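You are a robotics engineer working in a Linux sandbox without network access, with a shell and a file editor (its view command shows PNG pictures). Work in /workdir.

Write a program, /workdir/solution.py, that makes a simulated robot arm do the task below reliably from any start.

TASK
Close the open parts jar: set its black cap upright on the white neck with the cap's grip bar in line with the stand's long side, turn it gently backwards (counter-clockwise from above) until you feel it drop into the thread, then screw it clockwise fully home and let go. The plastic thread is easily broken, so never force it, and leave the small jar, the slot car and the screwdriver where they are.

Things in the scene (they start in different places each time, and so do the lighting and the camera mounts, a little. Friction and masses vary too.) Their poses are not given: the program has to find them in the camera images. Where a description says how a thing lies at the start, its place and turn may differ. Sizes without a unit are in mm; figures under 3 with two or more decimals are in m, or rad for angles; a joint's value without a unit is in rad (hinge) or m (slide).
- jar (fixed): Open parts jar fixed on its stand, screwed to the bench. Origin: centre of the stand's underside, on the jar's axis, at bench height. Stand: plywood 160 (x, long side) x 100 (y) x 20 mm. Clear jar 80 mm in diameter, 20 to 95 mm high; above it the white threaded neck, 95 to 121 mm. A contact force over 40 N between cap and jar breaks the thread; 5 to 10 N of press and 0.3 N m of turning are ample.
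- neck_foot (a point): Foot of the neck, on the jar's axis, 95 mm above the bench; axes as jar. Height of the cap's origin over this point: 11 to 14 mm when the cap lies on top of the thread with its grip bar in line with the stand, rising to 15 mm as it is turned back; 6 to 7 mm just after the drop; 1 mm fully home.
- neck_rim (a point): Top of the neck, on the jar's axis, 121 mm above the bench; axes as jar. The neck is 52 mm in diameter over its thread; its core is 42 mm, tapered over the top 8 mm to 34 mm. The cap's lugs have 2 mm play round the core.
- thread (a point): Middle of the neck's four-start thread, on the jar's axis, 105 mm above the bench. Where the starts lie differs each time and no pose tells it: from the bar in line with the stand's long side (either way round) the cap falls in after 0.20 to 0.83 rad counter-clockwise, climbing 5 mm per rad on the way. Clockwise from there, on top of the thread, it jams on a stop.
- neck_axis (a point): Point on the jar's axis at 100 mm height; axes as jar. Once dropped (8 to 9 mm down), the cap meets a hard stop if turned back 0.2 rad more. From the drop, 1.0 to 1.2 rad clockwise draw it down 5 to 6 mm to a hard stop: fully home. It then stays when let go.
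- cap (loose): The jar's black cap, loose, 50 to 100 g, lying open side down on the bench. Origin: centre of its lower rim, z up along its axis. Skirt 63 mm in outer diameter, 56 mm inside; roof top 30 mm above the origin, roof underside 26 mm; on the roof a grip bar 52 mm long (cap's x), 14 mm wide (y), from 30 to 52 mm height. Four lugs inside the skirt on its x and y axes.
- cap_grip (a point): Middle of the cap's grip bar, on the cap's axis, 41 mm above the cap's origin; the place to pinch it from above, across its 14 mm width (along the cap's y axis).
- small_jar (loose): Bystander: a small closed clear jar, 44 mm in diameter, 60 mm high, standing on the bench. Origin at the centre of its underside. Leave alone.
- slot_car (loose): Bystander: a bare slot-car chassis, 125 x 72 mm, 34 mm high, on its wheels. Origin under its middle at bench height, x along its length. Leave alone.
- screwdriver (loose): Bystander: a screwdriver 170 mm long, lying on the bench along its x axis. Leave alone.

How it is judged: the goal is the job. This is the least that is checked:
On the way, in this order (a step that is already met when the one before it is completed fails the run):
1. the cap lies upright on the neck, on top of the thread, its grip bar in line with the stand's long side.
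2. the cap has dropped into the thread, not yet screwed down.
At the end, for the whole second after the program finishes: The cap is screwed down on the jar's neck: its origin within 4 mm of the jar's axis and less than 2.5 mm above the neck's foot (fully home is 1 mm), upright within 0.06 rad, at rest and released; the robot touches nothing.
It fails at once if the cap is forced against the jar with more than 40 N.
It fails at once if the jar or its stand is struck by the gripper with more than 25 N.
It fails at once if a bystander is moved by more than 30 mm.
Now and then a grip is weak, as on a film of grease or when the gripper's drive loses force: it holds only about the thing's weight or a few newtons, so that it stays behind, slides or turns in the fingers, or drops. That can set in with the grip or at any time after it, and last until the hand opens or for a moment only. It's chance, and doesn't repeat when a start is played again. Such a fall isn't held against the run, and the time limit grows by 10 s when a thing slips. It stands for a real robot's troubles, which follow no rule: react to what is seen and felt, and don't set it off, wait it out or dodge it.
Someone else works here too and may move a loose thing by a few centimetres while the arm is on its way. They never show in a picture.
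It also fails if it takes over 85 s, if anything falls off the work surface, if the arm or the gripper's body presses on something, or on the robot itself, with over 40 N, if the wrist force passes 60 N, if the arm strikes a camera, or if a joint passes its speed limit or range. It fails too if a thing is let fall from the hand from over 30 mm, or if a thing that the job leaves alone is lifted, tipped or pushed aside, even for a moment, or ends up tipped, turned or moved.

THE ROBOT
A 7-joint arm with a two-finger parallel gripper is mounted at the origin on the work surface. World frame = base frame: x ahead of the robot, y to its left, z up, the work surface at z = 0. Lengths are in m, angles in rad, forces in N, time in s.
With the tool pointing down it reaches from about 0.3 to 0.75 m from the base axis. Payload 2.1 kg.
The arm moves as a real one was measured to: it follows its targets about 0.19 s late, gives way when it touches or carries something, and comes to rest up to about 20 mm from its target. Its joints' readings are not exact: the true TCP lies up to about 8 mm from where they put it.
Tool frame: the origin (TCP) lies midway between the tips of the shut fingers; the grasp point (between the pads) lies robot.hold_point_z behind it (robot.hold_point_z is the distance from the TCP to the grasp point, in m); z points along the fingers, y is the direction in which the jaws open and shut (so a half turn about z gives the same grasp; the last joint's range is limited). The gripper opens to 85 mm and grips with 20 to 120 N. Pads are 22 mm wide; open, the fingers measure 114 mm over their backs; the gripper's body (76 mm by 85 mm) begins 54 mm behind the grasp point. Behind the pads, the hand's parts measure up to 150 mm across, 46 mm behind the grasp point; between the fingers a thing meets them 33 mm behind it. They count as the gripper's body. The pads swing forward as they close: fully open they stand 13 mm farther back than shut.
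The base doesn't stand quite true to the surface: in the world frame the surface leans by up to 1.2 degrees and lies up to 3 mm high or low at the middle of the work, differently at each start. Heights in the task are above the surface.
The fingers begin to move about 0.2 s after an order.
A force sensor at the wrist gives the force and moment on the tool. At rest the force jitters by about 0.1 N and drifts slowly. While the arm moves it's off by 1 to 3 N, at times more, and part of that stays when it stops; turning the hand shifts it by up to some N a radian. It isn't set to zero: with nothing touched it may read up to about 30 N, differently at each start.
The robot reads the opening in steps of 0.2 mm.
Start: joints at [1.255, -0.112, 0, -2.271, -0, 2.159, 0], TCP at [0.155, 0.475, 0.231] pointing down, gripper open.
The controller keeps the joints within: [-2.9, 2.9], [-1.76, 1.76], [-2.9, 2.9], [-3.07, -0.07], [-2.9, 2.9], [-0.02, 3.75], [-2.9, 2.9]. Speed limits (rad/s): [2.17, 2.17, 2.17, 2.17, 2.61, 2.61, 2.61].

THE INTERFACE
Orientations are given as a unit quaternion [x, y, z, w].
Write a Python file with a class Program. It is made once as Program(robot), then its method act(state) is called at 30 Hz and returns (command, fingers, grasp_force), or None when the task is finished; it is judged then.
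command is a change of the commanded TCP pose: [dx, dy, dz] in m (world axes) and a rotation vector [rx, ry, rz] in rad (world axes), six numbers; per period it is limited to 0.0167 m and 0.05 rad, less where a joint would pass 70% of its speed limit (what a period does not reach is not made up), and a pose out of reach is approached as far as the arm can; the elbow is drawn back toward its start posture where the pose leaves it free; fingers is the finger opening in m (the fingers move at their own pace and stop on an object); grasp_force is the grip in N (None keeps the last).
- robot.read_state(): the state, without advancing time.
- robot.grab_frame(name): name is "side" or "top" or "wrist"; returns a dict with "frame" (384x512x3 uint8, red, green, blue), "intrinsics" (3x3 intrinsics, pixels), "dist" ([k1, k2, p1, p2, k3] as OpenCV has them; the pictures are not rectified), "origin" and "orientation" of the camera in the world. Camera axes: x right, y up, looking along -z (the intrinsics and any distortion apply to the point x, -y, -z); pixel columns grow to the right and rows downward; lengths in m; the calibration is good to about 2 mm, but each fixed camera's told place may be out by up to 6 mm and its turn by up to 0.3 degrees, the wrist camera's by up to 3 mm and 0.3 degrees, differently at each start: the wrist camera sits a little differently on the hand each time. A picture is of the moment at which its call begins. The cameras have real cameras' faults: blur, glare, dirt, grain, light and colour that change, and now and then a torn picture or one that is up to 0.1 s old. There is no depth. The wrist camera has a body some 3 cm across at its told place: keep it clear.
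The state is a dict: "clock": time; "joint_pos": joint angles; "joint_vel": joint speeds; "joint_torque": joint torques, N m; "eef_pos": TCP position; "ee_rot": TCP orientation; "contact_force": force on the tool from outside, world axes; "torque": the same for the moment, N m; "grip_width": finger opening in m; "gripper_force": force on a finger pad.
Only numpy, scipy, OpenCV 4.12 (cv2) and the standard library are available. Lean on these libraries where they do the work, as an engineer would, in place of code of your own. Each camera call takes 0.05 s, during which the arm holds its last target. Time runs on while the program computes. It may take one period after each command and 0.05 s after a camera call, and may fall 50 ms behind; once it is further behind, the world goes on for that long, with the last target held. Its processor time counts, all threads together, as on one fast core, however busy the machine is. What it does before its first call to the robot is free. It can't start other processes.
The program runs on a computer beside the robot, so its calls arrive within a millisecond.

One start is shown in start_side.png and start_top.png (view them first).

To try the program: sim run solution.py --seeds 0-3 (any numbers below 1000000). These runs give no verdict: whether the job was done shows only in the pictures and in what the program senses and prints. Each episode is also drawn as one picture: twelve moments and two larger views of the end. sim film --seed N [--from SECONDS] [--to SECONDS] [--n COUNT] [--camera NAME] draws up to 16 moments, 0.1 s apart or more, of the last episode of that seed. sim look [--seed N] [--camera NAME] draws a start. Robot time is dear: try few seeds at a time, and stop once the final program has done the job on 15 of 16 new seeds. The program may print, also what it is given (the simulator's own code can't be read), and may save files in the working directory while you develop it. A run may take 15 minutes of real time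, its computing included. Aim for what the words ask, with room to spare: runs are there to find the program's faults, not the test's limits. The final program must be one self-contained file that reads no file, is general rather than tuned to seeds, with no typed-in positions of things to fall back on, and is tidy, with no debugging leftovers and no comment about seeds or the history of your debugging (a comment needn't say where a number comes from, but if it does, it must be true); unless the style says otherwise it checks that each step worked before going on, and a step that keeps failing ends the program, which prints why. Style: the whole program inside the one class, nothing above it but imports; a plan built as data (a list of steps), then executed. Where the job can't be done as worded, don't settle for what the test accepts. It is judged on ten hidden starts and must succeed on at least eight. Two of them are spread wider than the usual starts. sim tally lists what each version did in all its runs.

View /workdir/start_side.png

View /workdir/start_top.png

```bash
cd /workdir; ls -la; sim --help; sim run --help; sim look --help; sim film --help; nproc; python3 -V
```

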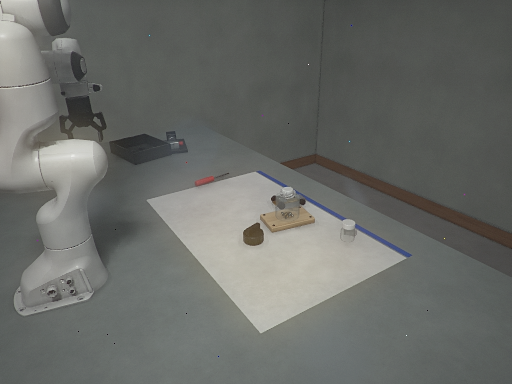

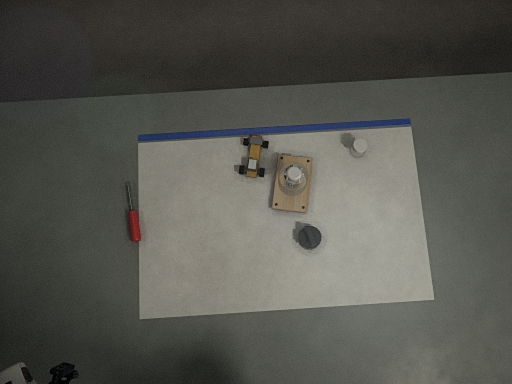

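```text
total 500
drwxr-xr-x  3 agent agent   4096 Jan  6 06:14 .
drwxr-xr-x 23 root  root    4096 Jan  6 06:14 ..
drwxr-xr-x  2 agent agent   4096 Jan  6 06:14 pics
-rw-r--r--  1 agent agent 227618 Jan  1  1970 start_side.png
-rw-r--r--  1 agent agent 268229 Jan  1  1970 start_top.png
usage: sim [-h] {run,look,film,tally} ...

positional arguments:
  {run,look,film,tally}

options:
  -h, --help            show this help message and exit
usage: sim run [-h] [--seeds SEEDS] [--film] program

positional arguments:
  program

options:
  -h, --help     show this help message and exit
  --seeds SEEDS
  --film
usage: sim look [-h] [--seed SEED] [--camera CAMERA]

options:
  -h, --help       show this help message and exit
  --seed SEED
  --camera CAMERA
usage: sim film [-h] [--seed SEED] [--from START] [--to STOP] [--n N]
                [--camera CAMERA]

options:
  -h, --help       show this help message and exit
  --seed SEED
  --from START
  --to STOP
  --n N
  --camera CAMERA
4
Python 3.13.15
```

```bash
cd /workdir; for s in 0 1 2 3 4 5; do sim look --seed $s --camera top; done; sim look --seed 0 --camera wrist; sim look --seed 1; ls pics; sim tally; python3 -c "import cv2,scipy,numpy;print(cv2.__version__,scipy.__version__,numpy.__version__)"; python3 -c "import matplotlib"
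```

```text
picture: /workdir/pics/look_1.png
picture: /workdir/pics/look_2.png
picture: /workdir/pics/look_3.png
picture: /workdir/pics/look_4.png
picture: /workdir/pics/look_5.png
picture: /workdir/pics/look_6.png
picture: /workdir/pics/look_7.png
picture: /workdir/pics/look_8.png
look_1.png
look_2.png
look_3.png
look_4.png
look_5.png
look_6.png
look_7.png
look_8.png
no runs yet
4.12.0 1.16.1 2.3.5
Traceback (most recent call last):
  File "<string>", line 1, in <module>
    import matplotlib
ModuleNotFoundError: No module named 'matplotlib'
```

```bash
cd /workdir; python3 -c "
import cv2,numpy as np
im=[cv2.imread(f'pics/look_{i}.png') for i in range(1,9)]
print([i.shape for i in im])
cv2.imwrite('m.png',np.vstack([np.hstack(im[:3]),np.hstack(im[3:6])]))
cv2.imwrite('m2.png',np.hstack(im[6:8]))"
```

View /workdir/m.png

View /workdir/m2.png

```text
[(384, 512, 3), (384, 512, 3), (384, 512, 3), (384, 512, 3), (384, 512, 3), (384, 512, 3), (384, 512, 3), (384, 512, 3)]
```

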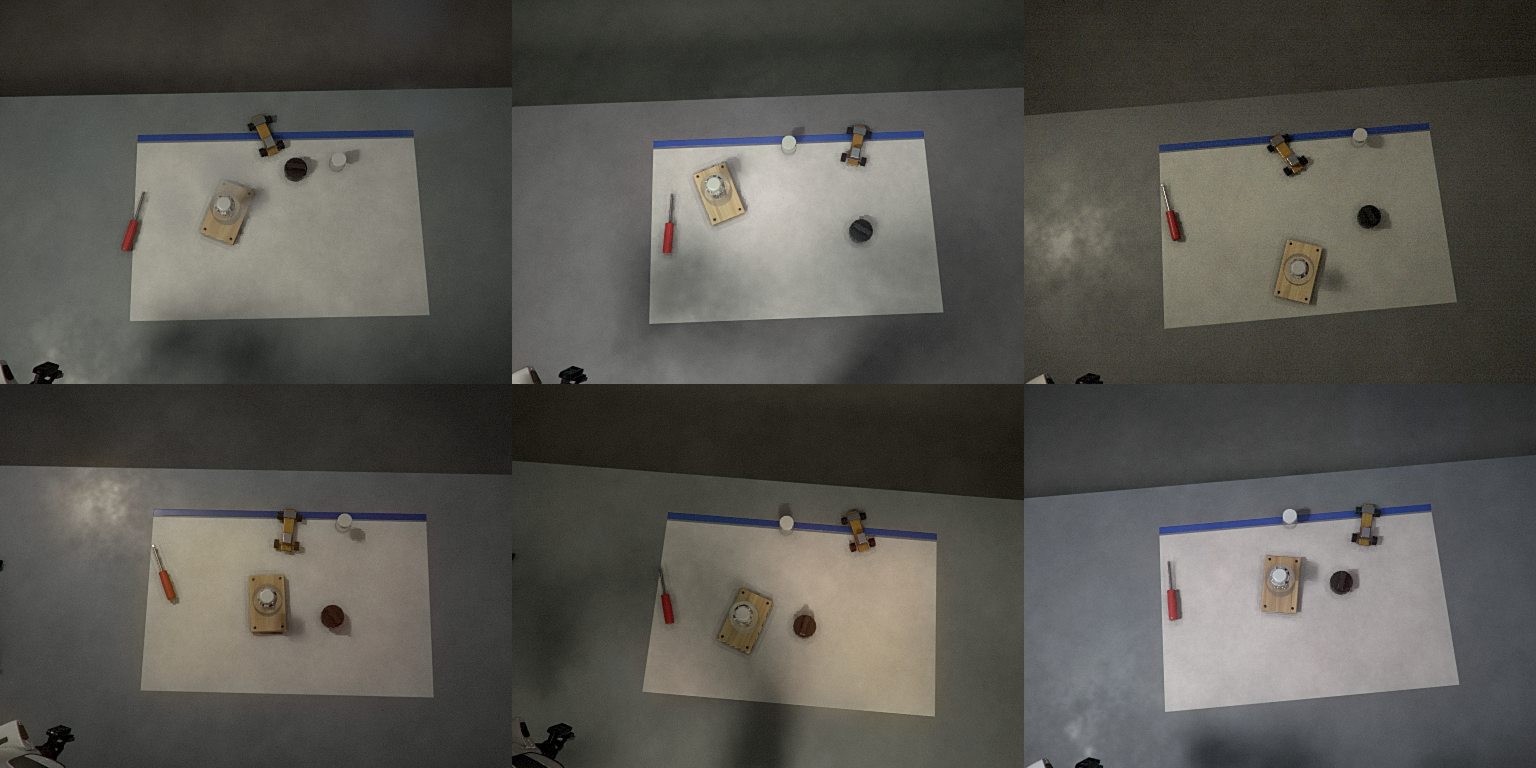

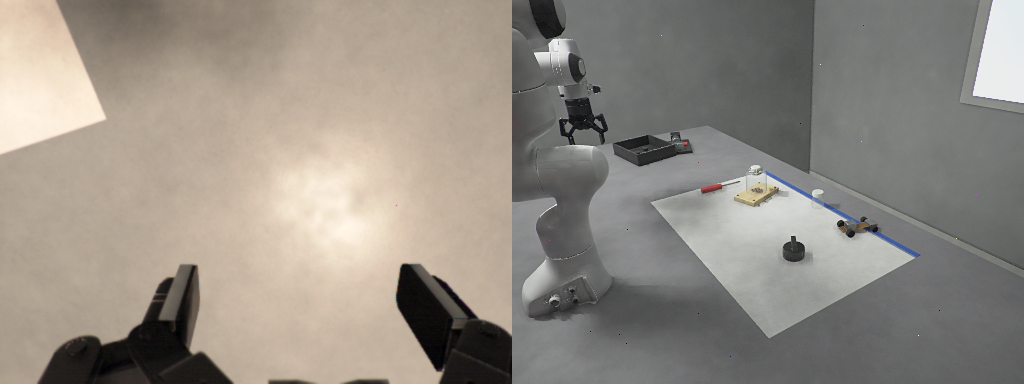

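```bash
cd /workdir; mkdir -p data; cat > probe0.py <<'E'
import numpy as np, pickle, os, time
class Program:
    def __init__(s, robot):
        s.r=robot
    def act(s, st):
        np.set_printoptions(precision=4,suppress=True)
        print([a for a in dir(s.r) if not a.startswith('_')], s.r.hold_point_z)
        print(st)
        d={n:s.r.grab_frame(n) for n in ('top','side','wrist')}
        for n in d: print(n,{k:v for k,v in d[n].items() if k!='frame'})
        d['st']=st
        pickle.dump(d,open('data/p0_%d.pkl'%time.time_ns(),'wb'))
        return None
E
time sim run probe0.py --seeds 0-1; ls data pics
```

```text
seed 0: ran (1.45 s)
  peaks (forces smoothed over 0.04 s; joint_speed as a share of its limit): {'wrist_N': 0.03, 'joint_speed': 0.0}
  printed:
    ['Unreachable', 'grab_frame', 'hold_point_z', 'read_state'] 0.0187
    {'clock': 0.0, 'joint_pos': array([ 1.255 , -0.1066,  0.0001, -2.2705, -0.    ,  2.1589,  0.0001]), 'joint_vel': array([-0.003 , -0.0004, -0.0024,  0.0002,  0.0014,  0.0046,  0.0006]), 'joint_torque': array([ -0.1153, -27.2368,  -0.2159,  22.7349,   0.5694,   2.5507,
             0.082 ]), 'eef_pos': array([0.1551, 0.4748, 0.2289]), 'ee_rot': array([ 0.8095,  0.5871, -0.002 ,  0.0015]), 'contact_force': array([  6.2513,  11.9382, -19.9917]), 'torque': array([ 0.3078, -0.3828, -0.1349]), 'gripper_force': 0.0, 'grip_width': 0.08536200000000001}
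    top {'intrinsics': array([[484.0533,   0.    , 268.94  ],
           [  0.    , 484.0533, 202.9133],
           [  0.    ,   0.    ,   1.    ]]), 'dist': array([-0.0024,  0.    ,  0.    ,  0.    ,  0.    ]), 'origin': array([ 0.3218, -0.0078,  1.3295]), 'orientation': array([-0.0815,  0.0739,  0.7113, -0.6942])}
    side {'intrinsics': array([[369.104,   0.   , 255.5  ],
           [  0.   , 369.104, 191.5  ],
           [  0.   ,   0.   ,   1.   ]]), 'dist': array([-0.,  0.,  0.,  0.,  0.]), 'origin': array([-0.0123, -0.9306,  0.6026]), 'orientation': array([ 0.5191, -0.1556, -0.2399,  0.8055])}
    wrist {'intrinsics': array([[349.0133,   0.    , 255.5   ],
           [  0.    , 350.5173, 191.5   ],
           [  0.    ,   0.    ,   1.    ]]), 'dist': array([-0.0518,  0.055 ,  0.    ,  0.    ,  0.    ]), 'origin': array([0.1463, 0.3916, 0.3714]), 'orientation': array([-0.025 , -0.158 ,  0.9748,  0.1555])}
seed 1: ran (1.45 s)
  peaks (forces smoothed over 0.04 s; joint_speed as a share of its limit): {'wrist_N': 0.06, 'joint_speed': 0.0}
  printed:
    ['Unreachable', 'grab_frame', 'hold_point_z', 'read_state'] 0.0187
    {'clock': 0.0, 'joint_pos': array([ 1.255 , -0.1065,  0.    , -2.2706,  0.    ,  2.159 , -0.    ]), 'joint_vel': array([-0.0024, -0.0002,  0.0031,  0.0024,  0.0015,  0.0014,  0.0014]), 'joint_torque': array([ -0.4399, -26.8059,  -0.5586,  22.9058,   0.5902,   2.5938,
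             0.0831]), 'eef_pos': array([0.1551, 0.4748, 0.2288]), 'ee_rot': array([ 0.8095,  0.5871, -0.0021,  0.0015]), 'contact_force': array([  1.7566, -11.4359,  -5.1566]), 'torque': array([-0.128 ,  0.0274, -0.1264]), 'gripper_force': 0.0, 'grip_width': 0.08536200000000001}
    top {'intrinsics': array([[484.0533,   0.    , 268.94  ],
           [  0.    , 484.0533, 202.9133],
           [  0.    ,   0.    ,   1.    ]]), 'dist': array([-0.0024,  0.    ,  0.    ,  0.    ,  0.    ]), 'origin': array([0.3253, 0.0187, 1.353 ]), 'orientation': array([-0.0752,  0.0732,  0.7166, -0.6895])}
    side {'intrinsics': array([[369.104,   0.   , 255.5  ],
           [  0.   , 369.104, 191.5  ],
           [  0.   ,   0.   ,   1.   ]]), 'dist': array([-0.,  0.,  0.,  0.,  0.]), 'origin': array([-0.0029, -0.9085,  0.6365]), 'orientation': array([ 0.5094, -0.1396, -0.2583,  0.8089])}
    wrist {'intrinsics': array([[349.0133,   0.    , 255.5   ],
           [  0.    , 350.5173, 191.5   ],
           [  0.    ,   0.    ,   1.    ]]), 'dist': array([-0.0518,  0.055 ,  0.    ,  0.    ,  0.    ]), 'origin': array([0.1463, 0.3916, 0.3714]), 'orientation': array([-0.025 , -0.158 ,  0.9748,  0.1555])}
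2 run
data:
p0_1799216143461650185.pkl
p0_1799216143890911442.pkl

pics:
look_1.png
look_2.png
look_3.png
look_4.png
look_5.png
look_6.png
look_7.png
look_8.png

real	0m8.895s
user	0m0.094s
sys	0m0.026s
```

```bash
cd /workdir; python3 -c "
import pickle,glob,numpy as np
from scipy.spatial.transform import Rotation as R
np.set_printoptions(precision=4,suppress=True)
for f in glob.glob('data/p0*'):
    d=pickle.load(open(f,'rb'));st=d['st'];Rt=R.from_quat(st['ee_rot']);w=d['wrist']
    print(Rt.as_matrix());print(Rt.inv().apply(w['origin']-st['eef_pos']));print((Rt.inv()*R.from_quat(w['orientation'])).as_matrix())
"
```

```text
[[ 0.3106  0.9506 -0.0016]
 [ 0.9505 -0.3106 -0.0048]
 [-0.0051 -0.     -1.    ]]
[-0.0826  0.0174 -0.1422]
[[ 0.0005 -0.9472 -0.3206]
 [-1.     -0.0006  0.0002]
 [-0.0004  0.3206 -0.9472]]
[[ 0.3106  0.9505 -0.0016]
 [ 0.9505 -0.3106 -0.0048]
 [-0.0051  0.     -1.    ]]
[-0.0826  0.0174 -0.1421]
[[ 0.0005 -0.9472 -0.3206]
 [-1.     -0.0006  0.0002]
 [-0.0004  0.3206 -0.9472]]
```

```bash
cd /workdir; mkdir -p looks; time (for s in $(seq 10 45); do p=$(sim look --seed $s --camera top | awk '{print $2}'); mv $p looks/top_$s.png; done); python3 -c "
import cv2,numpy as np
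im=[cv2.imread(f'looks/top_{i}.png')[90:345,100:470] for i in range(10,46)]
for k in range(2):
  cv2.imwrite(f'm{k}.png',np.vstack([np.hstack(im[k*16+j*4:k*16+j*4+4]) for j in range(4)]))"
```

View /workdir/m0.png

View /workdir/m1.png

```text

real	4m33.442s
user	0m3.739s
sys	0m1.505s
```

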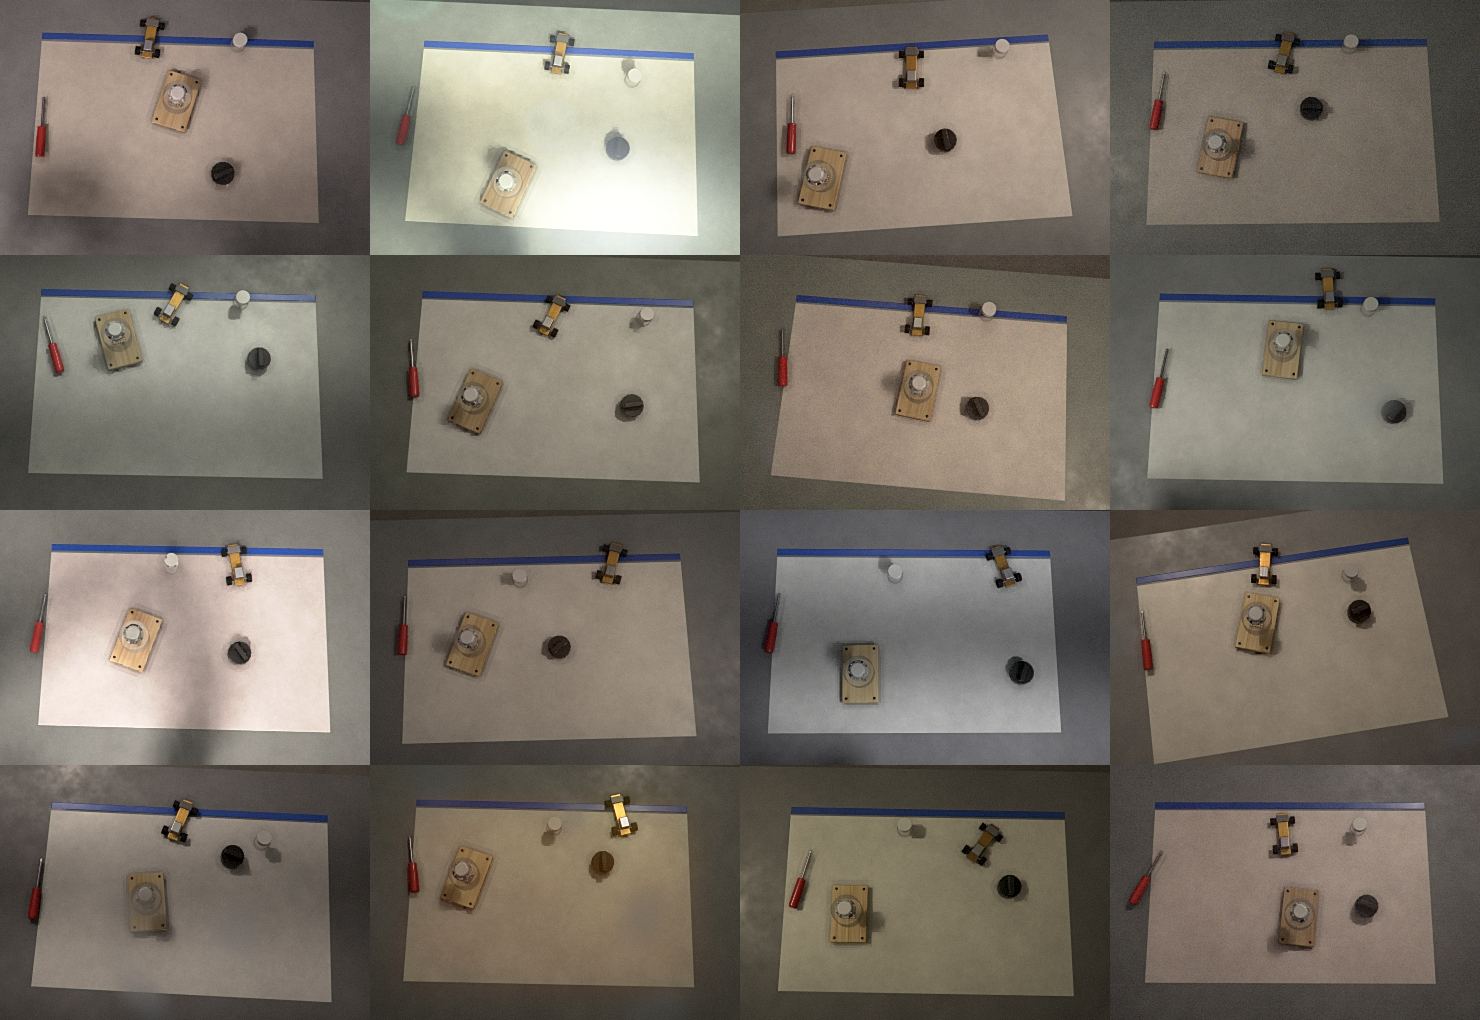

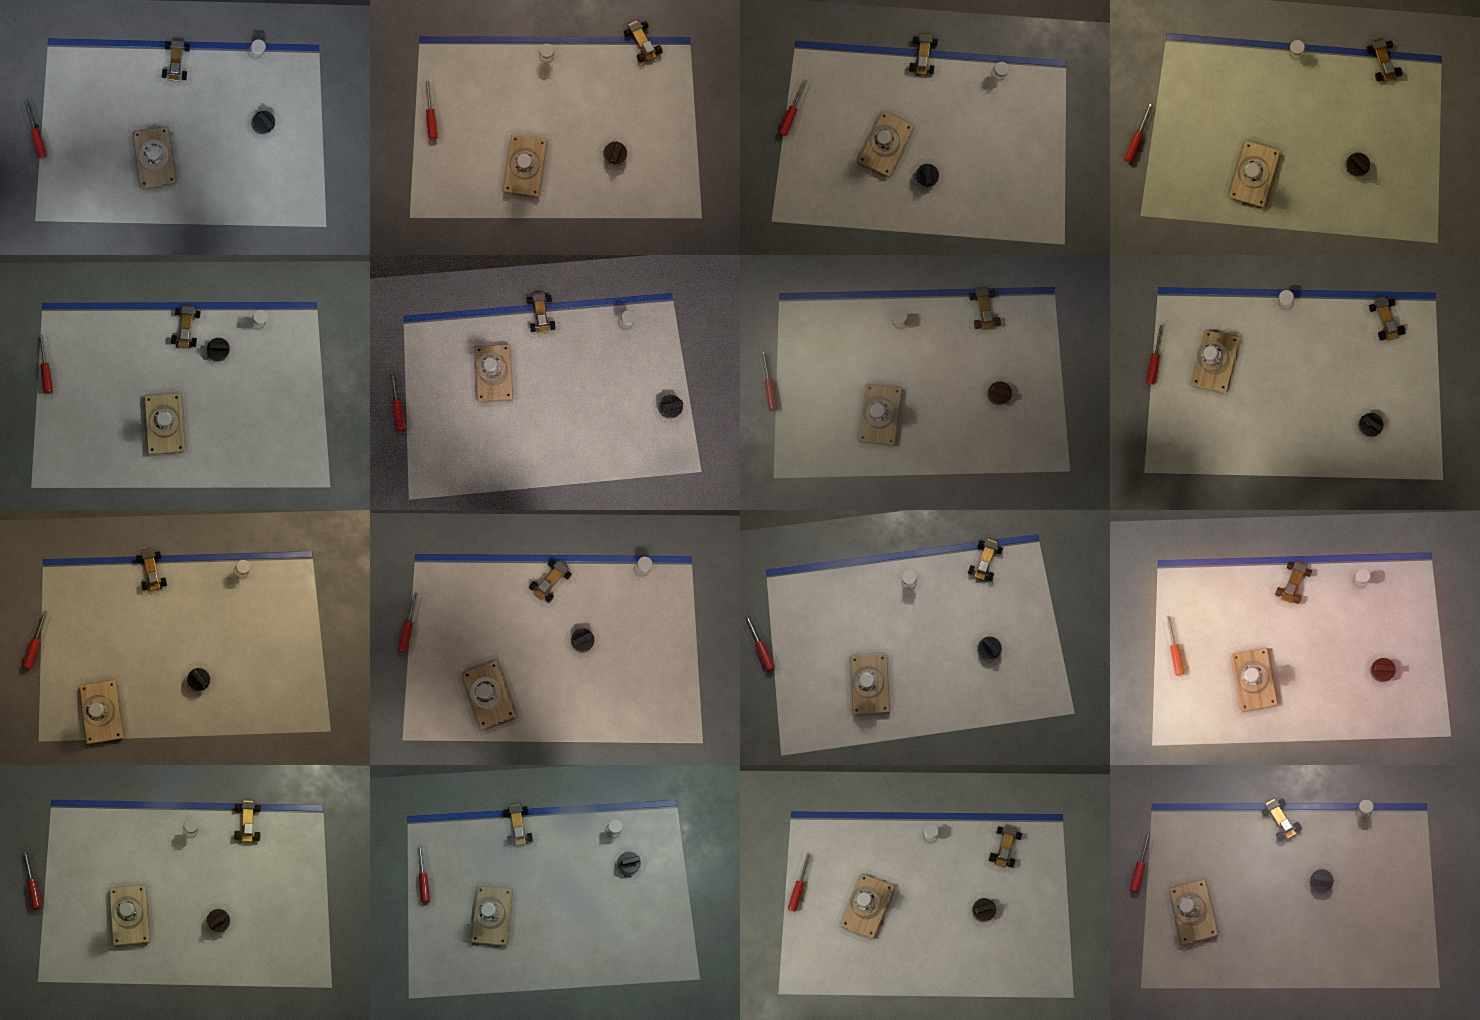

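```bash
cd /workdir; cat > vis0.py <<'E'
import numpy as np, cv2
from scipy.spatial.transform import Rotation as Rot
def project(v, P):
    P=np.asarray(P,float)
    c=(P.reshape(-1,3)-v['origin'])@Rot.from_quat(v['orientation']).as_matrix()*[1,-1,-1]
    z=np.maximum(c[:,2],1e-3); x,y=c[:,0]/z,c[:,1]/z
    k1,k2,p1,p2,k3=v['dist']; r=x*x+y*y; g=1+r*(k1+r*(k2+r*k3))
    u=np.stack([x*g+2*p1*x*y+p2*(r+2*x*x), y*g+p1*(r+2*y*y)+2*p2*x*y],1)
    K=v['intrinsics']
    return (u*[K[0,0],K[1,1]]+K[:2,2]).reshape(P.shape[:-1]+(2,))
def plan_view(v,img,xs,ys,z):
    X,Y=np.meshgrid(xs,ys)
    uv=project(v,np.stack([X,Y,np.full_like(X,z)],-1)).astype(np.float32)
    return cv2.remap(img,uv,None,cv2.INTER_LINEAR,borderMode=cv2.BORDER_REPLICATE)
def shift(a,dx,dy):
    return cv2.warpAffine(a,np.float32([[1,0,-dx],[0,1,-dy]]),a.shape[::-1],borderMode=cv2.BORDER_REPLICATE)
S=0.0025
xs=np.arange(0.2,0.86,S); ys=np.arange(-0.52,0.52,S)
def find_cap(v):
    g=np.log(v['frame'].astype(np.float32).mean(2)+8)
    g=cv2.GaussianBlur(plan_view(v,g,xs,ys,0.026),(0,0),1.0)
    d=[]
    for a in np.arange(16)*np.pi/8:
        c,s=np.cos(a)/S,np.sin(a)/S
        d.append(shift(g,.040*c,.040*s)-np.maximum(shift(g,.025*c,.025*s),shift(g,.012*c,.012*s)))
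    d=np.sort(d,0)
    sc=d[1:8].mean(0)
    j,i=np.unravel_index(sc.argmax(),sc.shape); best=sc[j,i]
    cv2.circle(sc,(int(i),int(j)),16,-1,-1)
    return np.array([xs[i],ys[j]]),best,sc.max()
def find_stand(v,sx=.068,sy=.038):
    L=np.log(v['frame'].astype(np.float32)+8)
    L=plan_view(v,L,xs,ys,0.02)
    g=cv2.GaussianBlur(L.mean(2),(0,0),0.8)
    spot=np.minimum(cv2.morphologyEx(g,cv2.MORPH_BLACKHAT,cv2.getStructuringElement(cv2.MORPH_ELLIPSE,(7,7))),.4)
    spot=cv2.GaussianBlur(cv2.dilate(spot,np.ones((2,2))),(0,0),0.7)
    w=cv2.GaussianBlur(L[...,0]-L[...,2],(0,0),1.5)
    res=[]
    for a in np.arange(-np.pi/2,np.pi/2,0.05):
        R=np.array([[np.cos(a),-np.sin(a)],[np.sin(a),np.cos(a)]])/S
        sp=np.min([shift(spot,*(R@[i*sx,j*sy])) for i in(-1,1) for j in(-1,1)],0)
        e=[shift(w,*(R@(np.array(p)-.01*np.array(n))))-shift(w,*(R@(np.array(p)+.012*np.array(n)))) for p,n in
           [((i*.08,j*.018),(i,0)) for i in(-1,1) for j in(-1,1)]+[((i*.045,j*.05),(0,j)) for i in(-1,1) for j in(-1,1)]]
        e=np.clip(e,-.1,.15).mean(0)
        res.append((sp+2*e,a))
    sc=np.max([r[0] for r in res],0); j,i=np.unravel_index(sc.argmax(),sc.shape); best=sc[j,i]
    a=res[int(np.argmax([r[0][j,i] for r in res]))][1]
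    cv2.circle(sc,(int(i),int(j)),16,-1,-1)
    return np.array([xs[i],ys[j],a]),best,sc.max()
if __name__=='__main__':
    import pickle,glob,time
    v=pickle.load(open(sorted(glob.glob('data/p0*'))[0],'rb'))['top']
    out=[]
    for s in range(10,46):
        im=cv2.imread(f'looks/top_{s}.png'); v['frame']=im[...,::-1].copy()
        t=time.time();c=find_cap(v);t1=time.time();j=find_stand(v);t2=time.time()
        print(s,c[0].round(3),'%.2f %.2f'%c[1:],j[0].round(3),'%.2f %.2f'%j[1:],'%.2f %.2f'%(t1-t,t2-t1))
E
python3 vis0.py
```

```text
10 [ 0.435 -0.123] 1.03 0.19 [ 0.648 -0.005 -0.321] 0.67 0.26 0.15 1.52
11 [ 0.505 -0.193] 0.31 0.17 [ 0.42   0.112 -0.471] 0.59 0.18 0.08 1.34
12 [ 0.53 -0.08] 1.08 0.19 [ 0.44   0.265 -0.221] 0.69 0.23 0.11 1.50
13 [ 0.618 -0.073] 1.05 0.21 [ 0.523  0.185 -0.221] 0.68 0.22 0.11 1.53
14 [ 0.625 -0.233] 0.58 0.13 [0.703 0.162 0.229] 0.68 0.31 0.10 1.35
15 [ 0.49  -0.233] 0.61 0.21 [ 0.528  0.2   -0.421] 0.69 0.29 0.09 1.29
16 [ 0.49  -0.168] 0.77 0.15 [ 0.55  -0.005 -0.221] 0.68 0.29 0.09 1.35
17 [ 0.473 -0.295] 0.51 0.21 [ 0.668  0.005 -0.171] 0.69 0.21 0.10 1.39
18 [ 0.52  -0.173] 0.90 0.08 [ 0.57   0.112 -0.421] 0.67 0.19 0.10 1.45
19 [ 0.54  -0.035] 0.81 0.15 [ 0.56   0.21  -0.371] 0.69 0.23 0.13 1.43
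20 [ 0.458 -0.285] 1.03 0.23 [ 0.475  0.16  -0.021] 0.69 0.21 0.08 1.21
21 [ 0.638 -0.208] 1.15 0.19 [ 0.618  0.08  -0.221] 0.66 0.31 0.13 1.37
22 [ 0.665 -0.165] 1.32 0.18 [0.545 0.082 0.029] 0.53 0.21 0.10 1.41
23 [ 0.645 -0.163] 0.59 0.22 [ 0.623  0.225 -0.371] 0.69 0.49 0.09 1.24
24 [ 0.573 -0.263] 1.31 0.32 [ 0.518  0.187 -0.071] 0.67 0.34 0.10 1.43
25 [ 0.523 -0.22 ] 0.73 0.23 [ 0.503 -0.033 -0.121] 0.66 0.25 0.11 1.37
26 [ 0.575 -0.245] 0.93 0.16 [0.49  0.065 0.129] 0.69 0.20 0.14 1.66
27 [ 0.488 -0.188] 1.00 0.16 [ 0.468  0.062 -0.171] 0.69 0.27 0.15 1.82
28 [ 0.435 -0.025] 1.07 0.22 [ 0.528  0.087 -0.471] 0.69 0.20 0.12 1.44
29 [ 0.458 -0.193] 1.24 0.18 [ 0.445  0.092 -0.321] 0.69 0.22 0.10 1.38
30 [ 0.658 -0.123] 1.18 0.14 [0.458 0.037 0.029] 0.70 0.23 0.12 1.18
31 [ 0.49  -0.338] 0.95 0.22 [0.605 0.147 0.029] 0.70 0.28 0.10 1.19
32 [ 0.528 -0.233] 0.88 0.16 [ 0.485  0.105 -0.171] 0.57 0.20 0.09 1.38
33 [ 0.443 -0.228] 1.12 0.23 [ 0.643  0.197 -0.271] 0.67 0.36 0.11 1.45
34 [ 0.45  -0.058] 1.22 0.17 [0.375 0.212 0.129] 0.69 0.21 0.09 1.28
35 [ 0.558 -0.1  ] 0.95 0.12 [0.42  0.165 0.329] 0.68 0.22 0.10 1.45
36 [ 0.528 -0.203] 0.92 0.20 [0.445 0.132 0.029] 0.68 0.22 0.13 1.47
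37 [ 0.468 -0.263] 0.83 0.16 [0.458 0.092 0.129] 0.64 0.23 0.10 1.47
38 [ 0.485 -0.11 ] 0.95 0.16 [0.513 0.132 0.029] 0.68 0.22 0.10 1.50
39 [ 0.64  -0.233] 0.43 0.15 [ 0.513  0.155 -0.121] 0.67 0.20 0.13 1.65
40 [ 0.513 -0.185] 1.04 0.20 [ 0.538  0.137 -0.421] 0.69 0.24 0.09 1.55
41 [ 0.595 -0.103] 0.44 0.15 [0.525 0.26  0.229] 0.68 0.26 0.12 1.33
42 [ 0.618 -0.253] 0.62 0.16 [0.613 0.185 0.229] 0.68 0.33 0.11 1.31
43 [ 0.435 -0.2  ] 1.04 0.21 [0.45  0.045 0.179] 0.68 0.23 0.12 1.23
44 [ 0.64 -0.3 ] 1.00 0.21 [0.563 0.065 0.379] 0.69 0.22 0.10 1.18
45 [ 0.52  -0.248] 0.87 0.15 [0.473 0.187 0.179] 0.68 0.20 0.11 1.44
```

```bash
cd /workdir; sed '/^if __name__/,$d' vis0.py > probe1.py; cat >> probe1.py <<'E'
import pickle,time
class Program:
    def __init__(s, robot):
        s.r=robot; s.g=s.run(); s.log=[]; s.pics=[]; s.f=0.04
    def act(s, st):
        s.st=st
        try: c=next(s.g)
        except StopIteration:
            pickle.dump((s.log,s.pics),open('data/p1_%d.pkl'%time.time_ns(),'wb')); return None
        s.log.append((st,s.p.copy(),s.R.as_quat()))
        return c,s.f,40
    def move(s,p,yaw,T,hold=1.0):
        p0,R0=s.p.copy(),s.R; R1=Rot.from_euler('z',yaw)*Rot.from_euler('x',np.pi); rv=(R1*R0.inv()).as_rotvec()
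        n=int(T*30)
        for i in range(1,n+1+int(hold*30)):
            u=min(i/n,1); u=u**3*(10-15*u+6*u*u)
            q=p0+u*(np.array(p)-p0); R=Rot.from_rotvec(u*rv)*R0
            c=np.r_[q-s.p,(R*s.R.inv()).as_rotvec()]; s.p,s.R=q,R
            yield c
    def pic(s,tag):
        s.pics.append((tag,s.r.grab_frame('wrist'),s.r.read_state()))
    def run(s):
        s.p=s.st['eef_pos'].copy(); s.R=Rot.from_quat(s.st['ee_rot'])
        v=s.r.grab_frame('top'); s.pics.append(('top',v,s.st))
        c=find_cap(v)[0]; j=find_stand(v)[0]; print(c,j)
        yield from s.move([j[0],j[1],.23],j[2],2.2); s.pic('jar')
        yield from s.move([j[0],j[1],.17],j[2],1); s.pic('jar')
        yield from s.move([j[0]+.05*np.cos(j[2]),j[1]+.05*np.sin(j[2]),.17],j[2],1); s.pic('jar')
        yield from s.move([j[0]+.05*np.cos(j[2]),j[1]+.05*np.sin(j[2]),.17],j[2]+.6,2); s.pic('jar')
        yield from s.move([c[0],c[1],.17],0,1.6); s.pic('cap')
        yield from s.move([c[0],c[1],.09],0,1); s.pic('cap')
        yield from s.move([c[0]+.02,c[1],.09],0,2,.3); s.pic('cap')
        yield from s.move([c[0]+.02,c[1]+.02,.09],0,2,.3); s.pic('cap')
        yield from s.move([c[0]+.02,c[1]+.02,.11],0,2,.3); s.pic('cap')
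E
time sim run probe1.py --seeds 10-11; cat > plot.py <<'E'
import numpy as np,cv2
def plot(t,panels,fn,W=1500,H=170):
    ims=[];cols=[(0,0,220),(0,150,0),(220,0,0),(0,0,0),(0,160,200),(200,0,200)]
    t=np.asarray(t)
    for name,Y in panels:
        Y=np.asarray(Y,float).reshape(len(t),-1); im=np.full((H,W,3),255,np.uint8)
        lo,hi=np.nanmin(Y),np.nanmax(Y); hi=max(hi,lo+1e-9)
        X=60+(t-t[0])/(t[-1]-t[0])*(W-70)
        for s in range(int(t[0])+1,int(t[-1])+1):
            x=int(60+(s-t[0])/(t[-1]-t[0])*(W-70)); cv2.line(im,(x,0),(x,H),(225,225,225)); cv2.putText(im,str(s),(x,H-2),0,.35,(0,0,0))
        for v in np.linspace(lo,hi,5):
            y=int(H-12-(v-lo)/(hi-lo)*(H-24)); cv2.line(im,(60,y),(W,y),(225,225,225)); cv2.putText(im,'%.4g'%v,(0,y+4),0,.38,(0,0,0))
        for k in range(Y.shape[1]):
            cv2.polylines(im,[np.stack([X,H-12-(np.nan_to_num(Y[:,k])-lo)/(hi-lo)*(H-24)],1).astype(np.int32)],False,cols[k%6],1,cv2.LINE_AA)
        cv2.putText(im,name,(70,14),0,.5,(0,0,0)); cv2.line(im,(0,H-1),(W,H-1),(0,0,0)); ims.append(im)
    cv2.imwrite(fn,np.vstack(ims))
E
cat > a1.py <<'E'
import pickle,glob,numpy as np,cv2
from plot import plot
from scipy.spatial.transform import Rotation as Rot
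ims=[]
for k,f in enumerate(sorted(glob.glob('data/p1*'))):
    log,pics=pickle.load(open(f,'rb'))
    ims+=[p[1]['frame'][...,::-1] for p in pics[1:7]]
    t=[l[0]['clock'] for l in log]; g=lambda n:np.array([l[0][n] for l in log])
    P=np.array([l[1] for l in log]); R=Rot.from_quat([l[2] for l in log])
    plot(t,[('cmd',P),('err mm',np.clip((g('eef_pos')-P)*1e3,-20,20)),('rot err',np.clip((Rot.from_quat(g('ee_rot'))*R.inv()).as_rotvec(),-.06,.06)),('F',g('contact_force')-g('contact_force')[0]),('T',g('torque')-g('torque')[0]),('w',g('grip_width'))],f'pl{k}.png')
cv2.imwrite('m.png',np.vstack([np.hstack(ims[i*3:i*3+3]) for i in range(4)]))
E
python3 a1.py
```

View /workdir/m.png

View /workdir/pl0.png

View /workdir/pl1.png

```text
seed 10: ran (23.85 s, 0.35 s of it while the program computed)
  peaks (forces smoothed over 0.04 s; joint_speed as a share of its limit): {'wrist_N': 1.63, 'joint_speed': 0.46}
  printed:
    [ 0.4275 -0.1475] [ 0.63       -0.0175     -0.27079633]
seed 11: ran (23.95 s, 0.45 s of it while the program computed)
  peaks (forces smoothed over 0.04 s; joint_speed as a share of its limit): {'wrist_N': 1.23, 'joint_speed': 0.32}
  printed:
    [ 0.52   -0.1925] [ 0.4075      0.1025     -0.37079633]
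seed 10 drawn, picture: /workdir/pics/film_4_10.png
seed 11 drawn, picture: /workdir/pics/film_4_11.png
2 run

real	1m33.328s
user	0m0.137s
sys	0m0.023s
```

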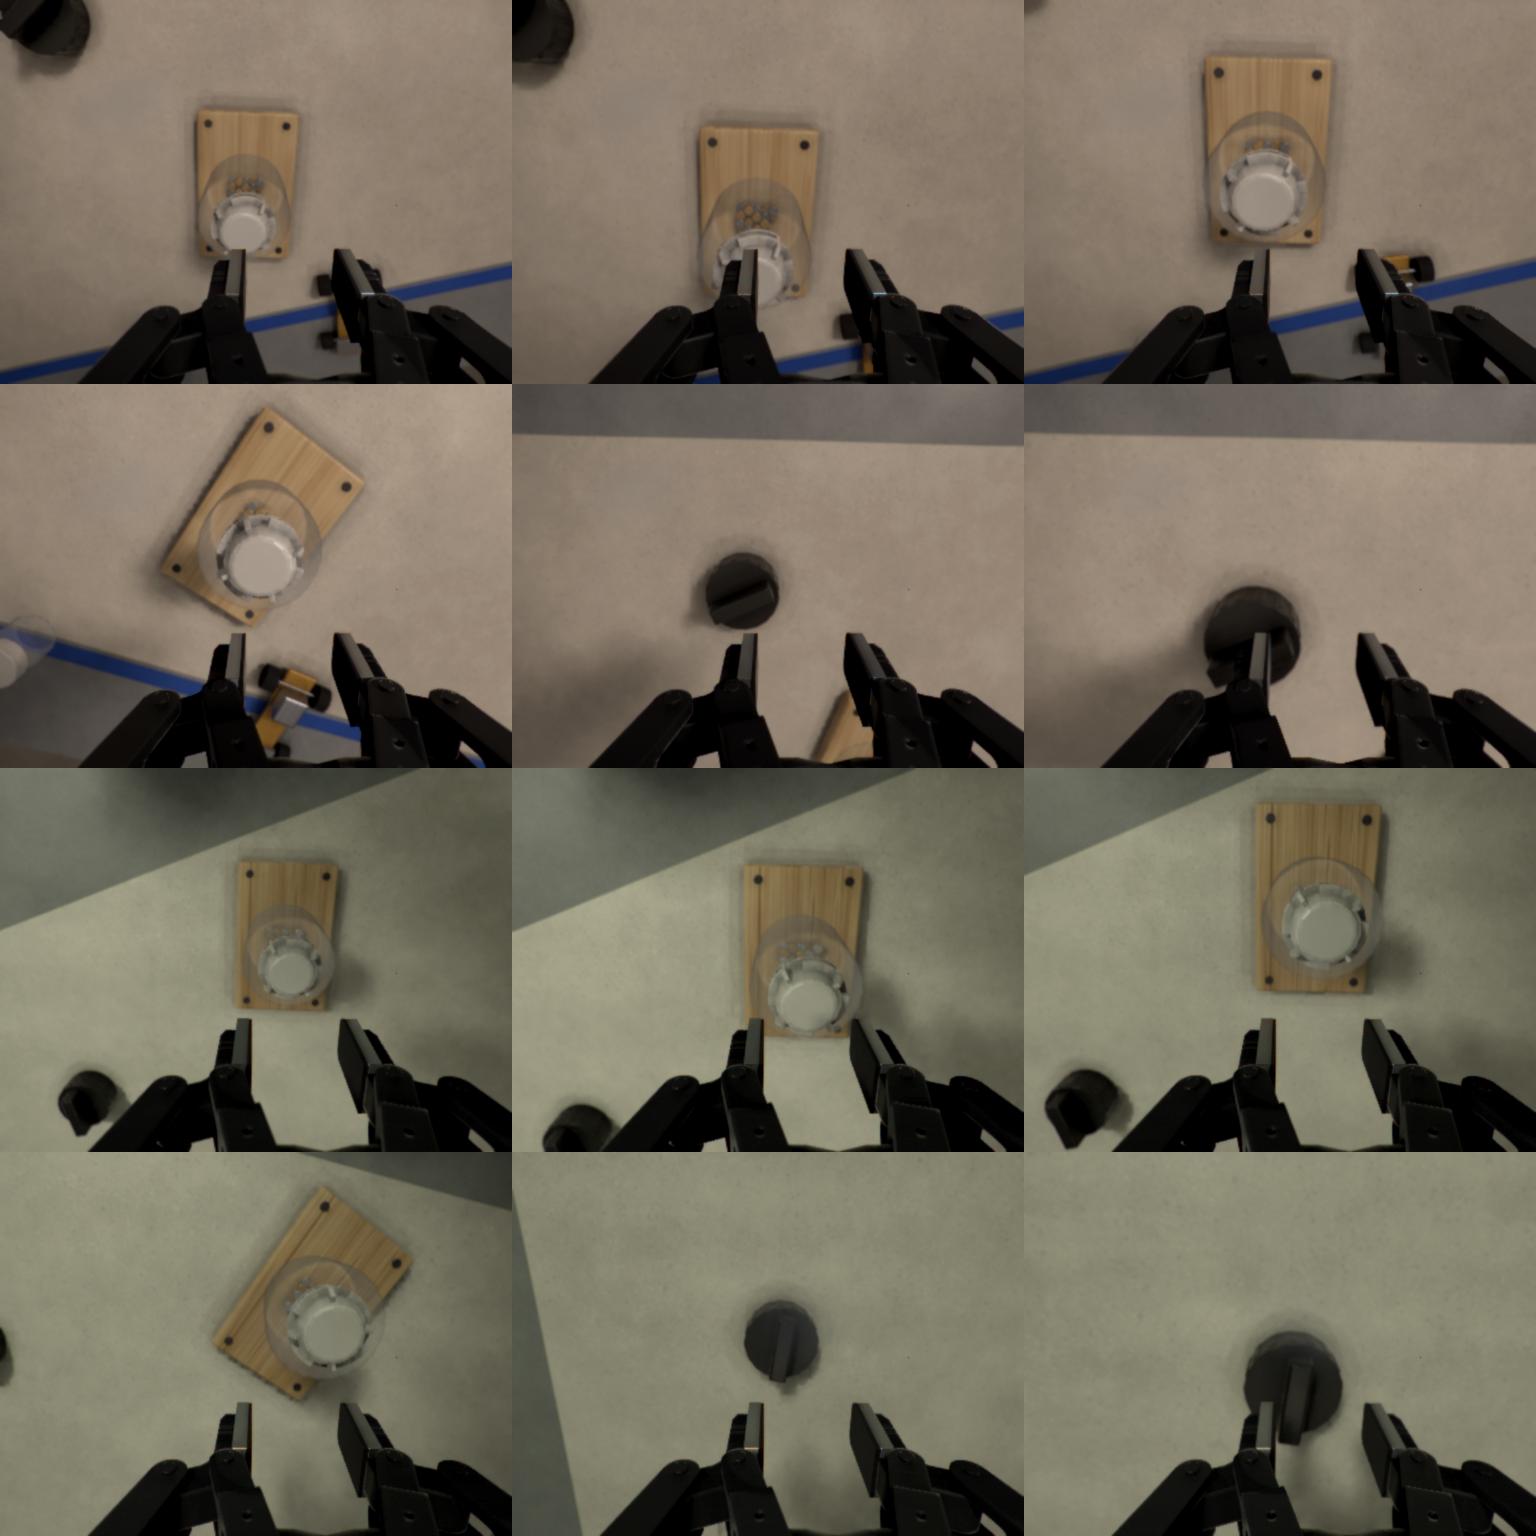

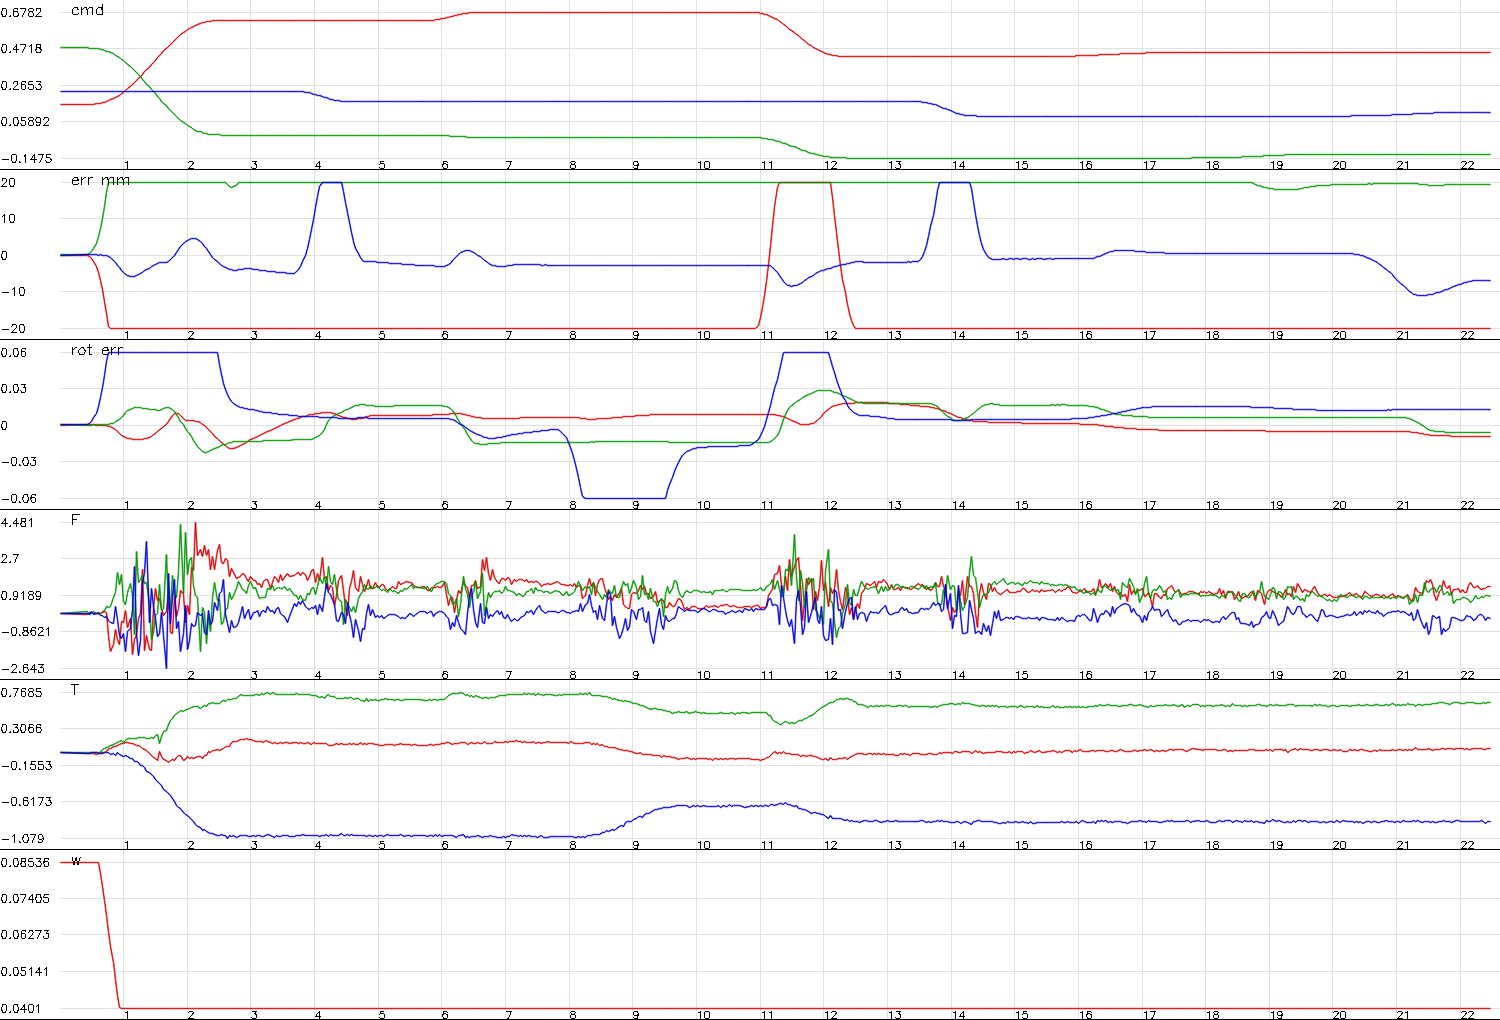

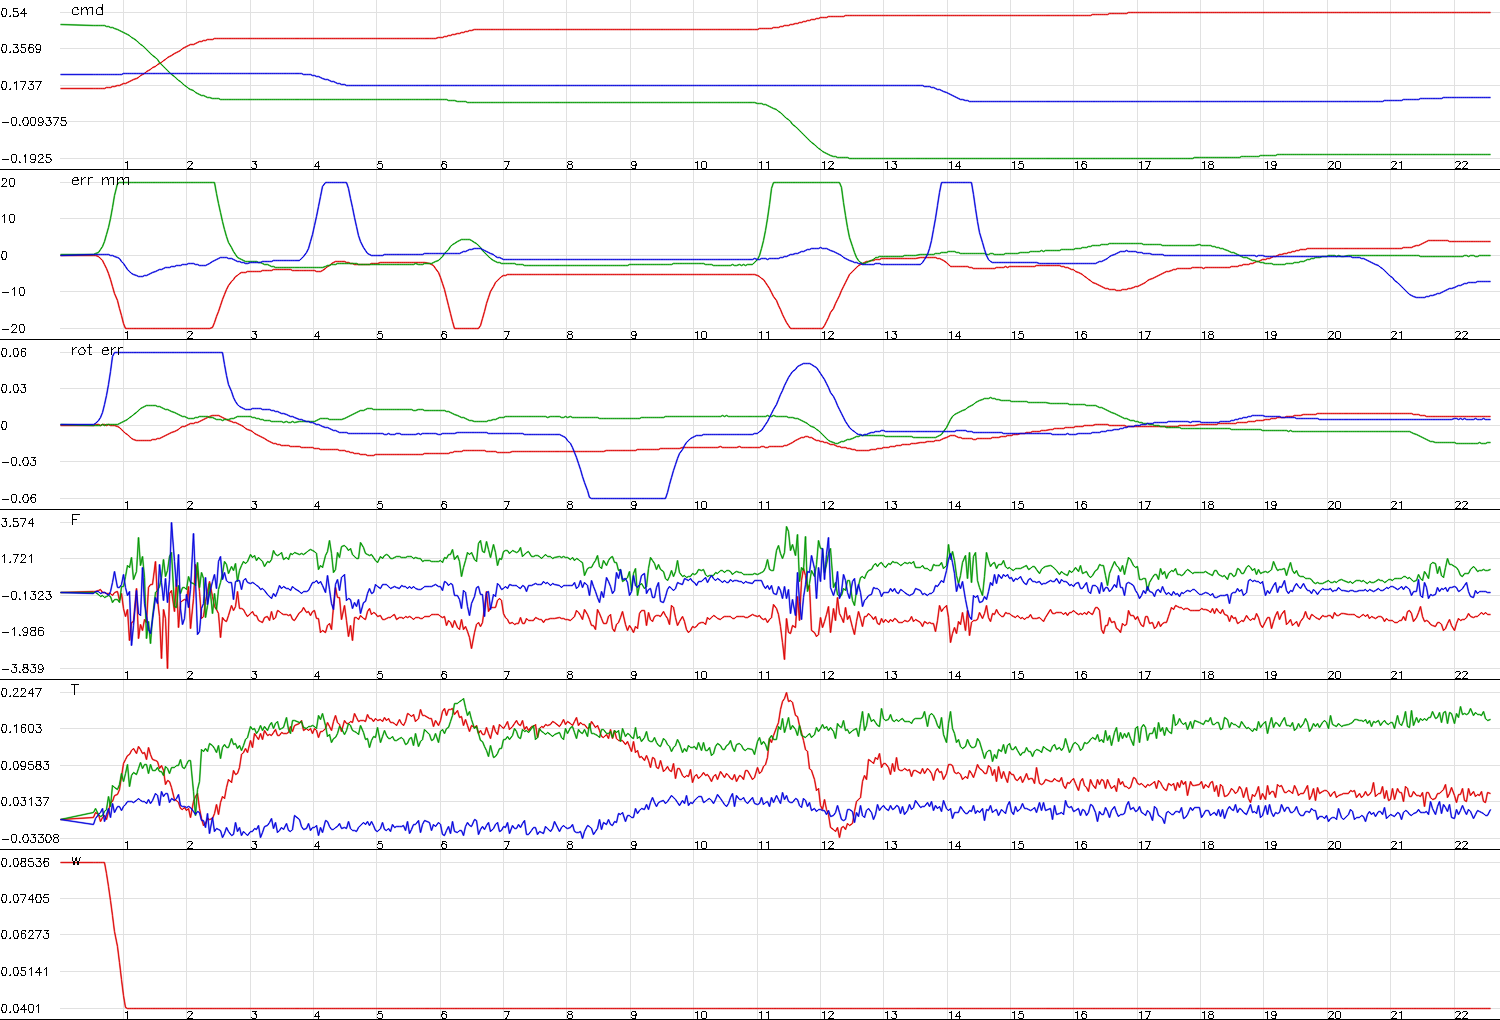

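```bash
cd /workdir; cat > a2.py <<'E'
import pickle,glob,numpy as np,cv2
from vis0 import *
ims=[]
def crop(im,c,h,g=1):
    a=im[int(c[1])-h:int(c[1])+h,int(c[0])-h:int(c[0])+h,::-1]
    a=(255*(a/255.)**g).astype(np.uint8)
    return cv2.resize(a,(500,500),interpolation=cv2.INTER_CUBIC)
fs=sorted(glob.glob('data/p1*'))
A=pickle.load(open(fs[0],'rb'))[1];B=pickle.load(open(fs[1],'rb'))[1]
ims=[crop(A[3][1]['frame'],(242,190),60),crop(A[5][1]['frame'],(230,207),55,.5),crop(A[7][1]['frame'],(230,220),70,.5),
crop(B[3][1]['frame'],(298,155),60),crop(B[5][1]['frame'],(270,192),55,.5),crop(B[7][1]['frame'],(270,210),70,.5)]
cv2.imwrite('m.png',np.vstack([np.hstack(ims[:3]),np.hstack(ims[3:])]))
E
python3 a2.py
```

View /workdir/m.png

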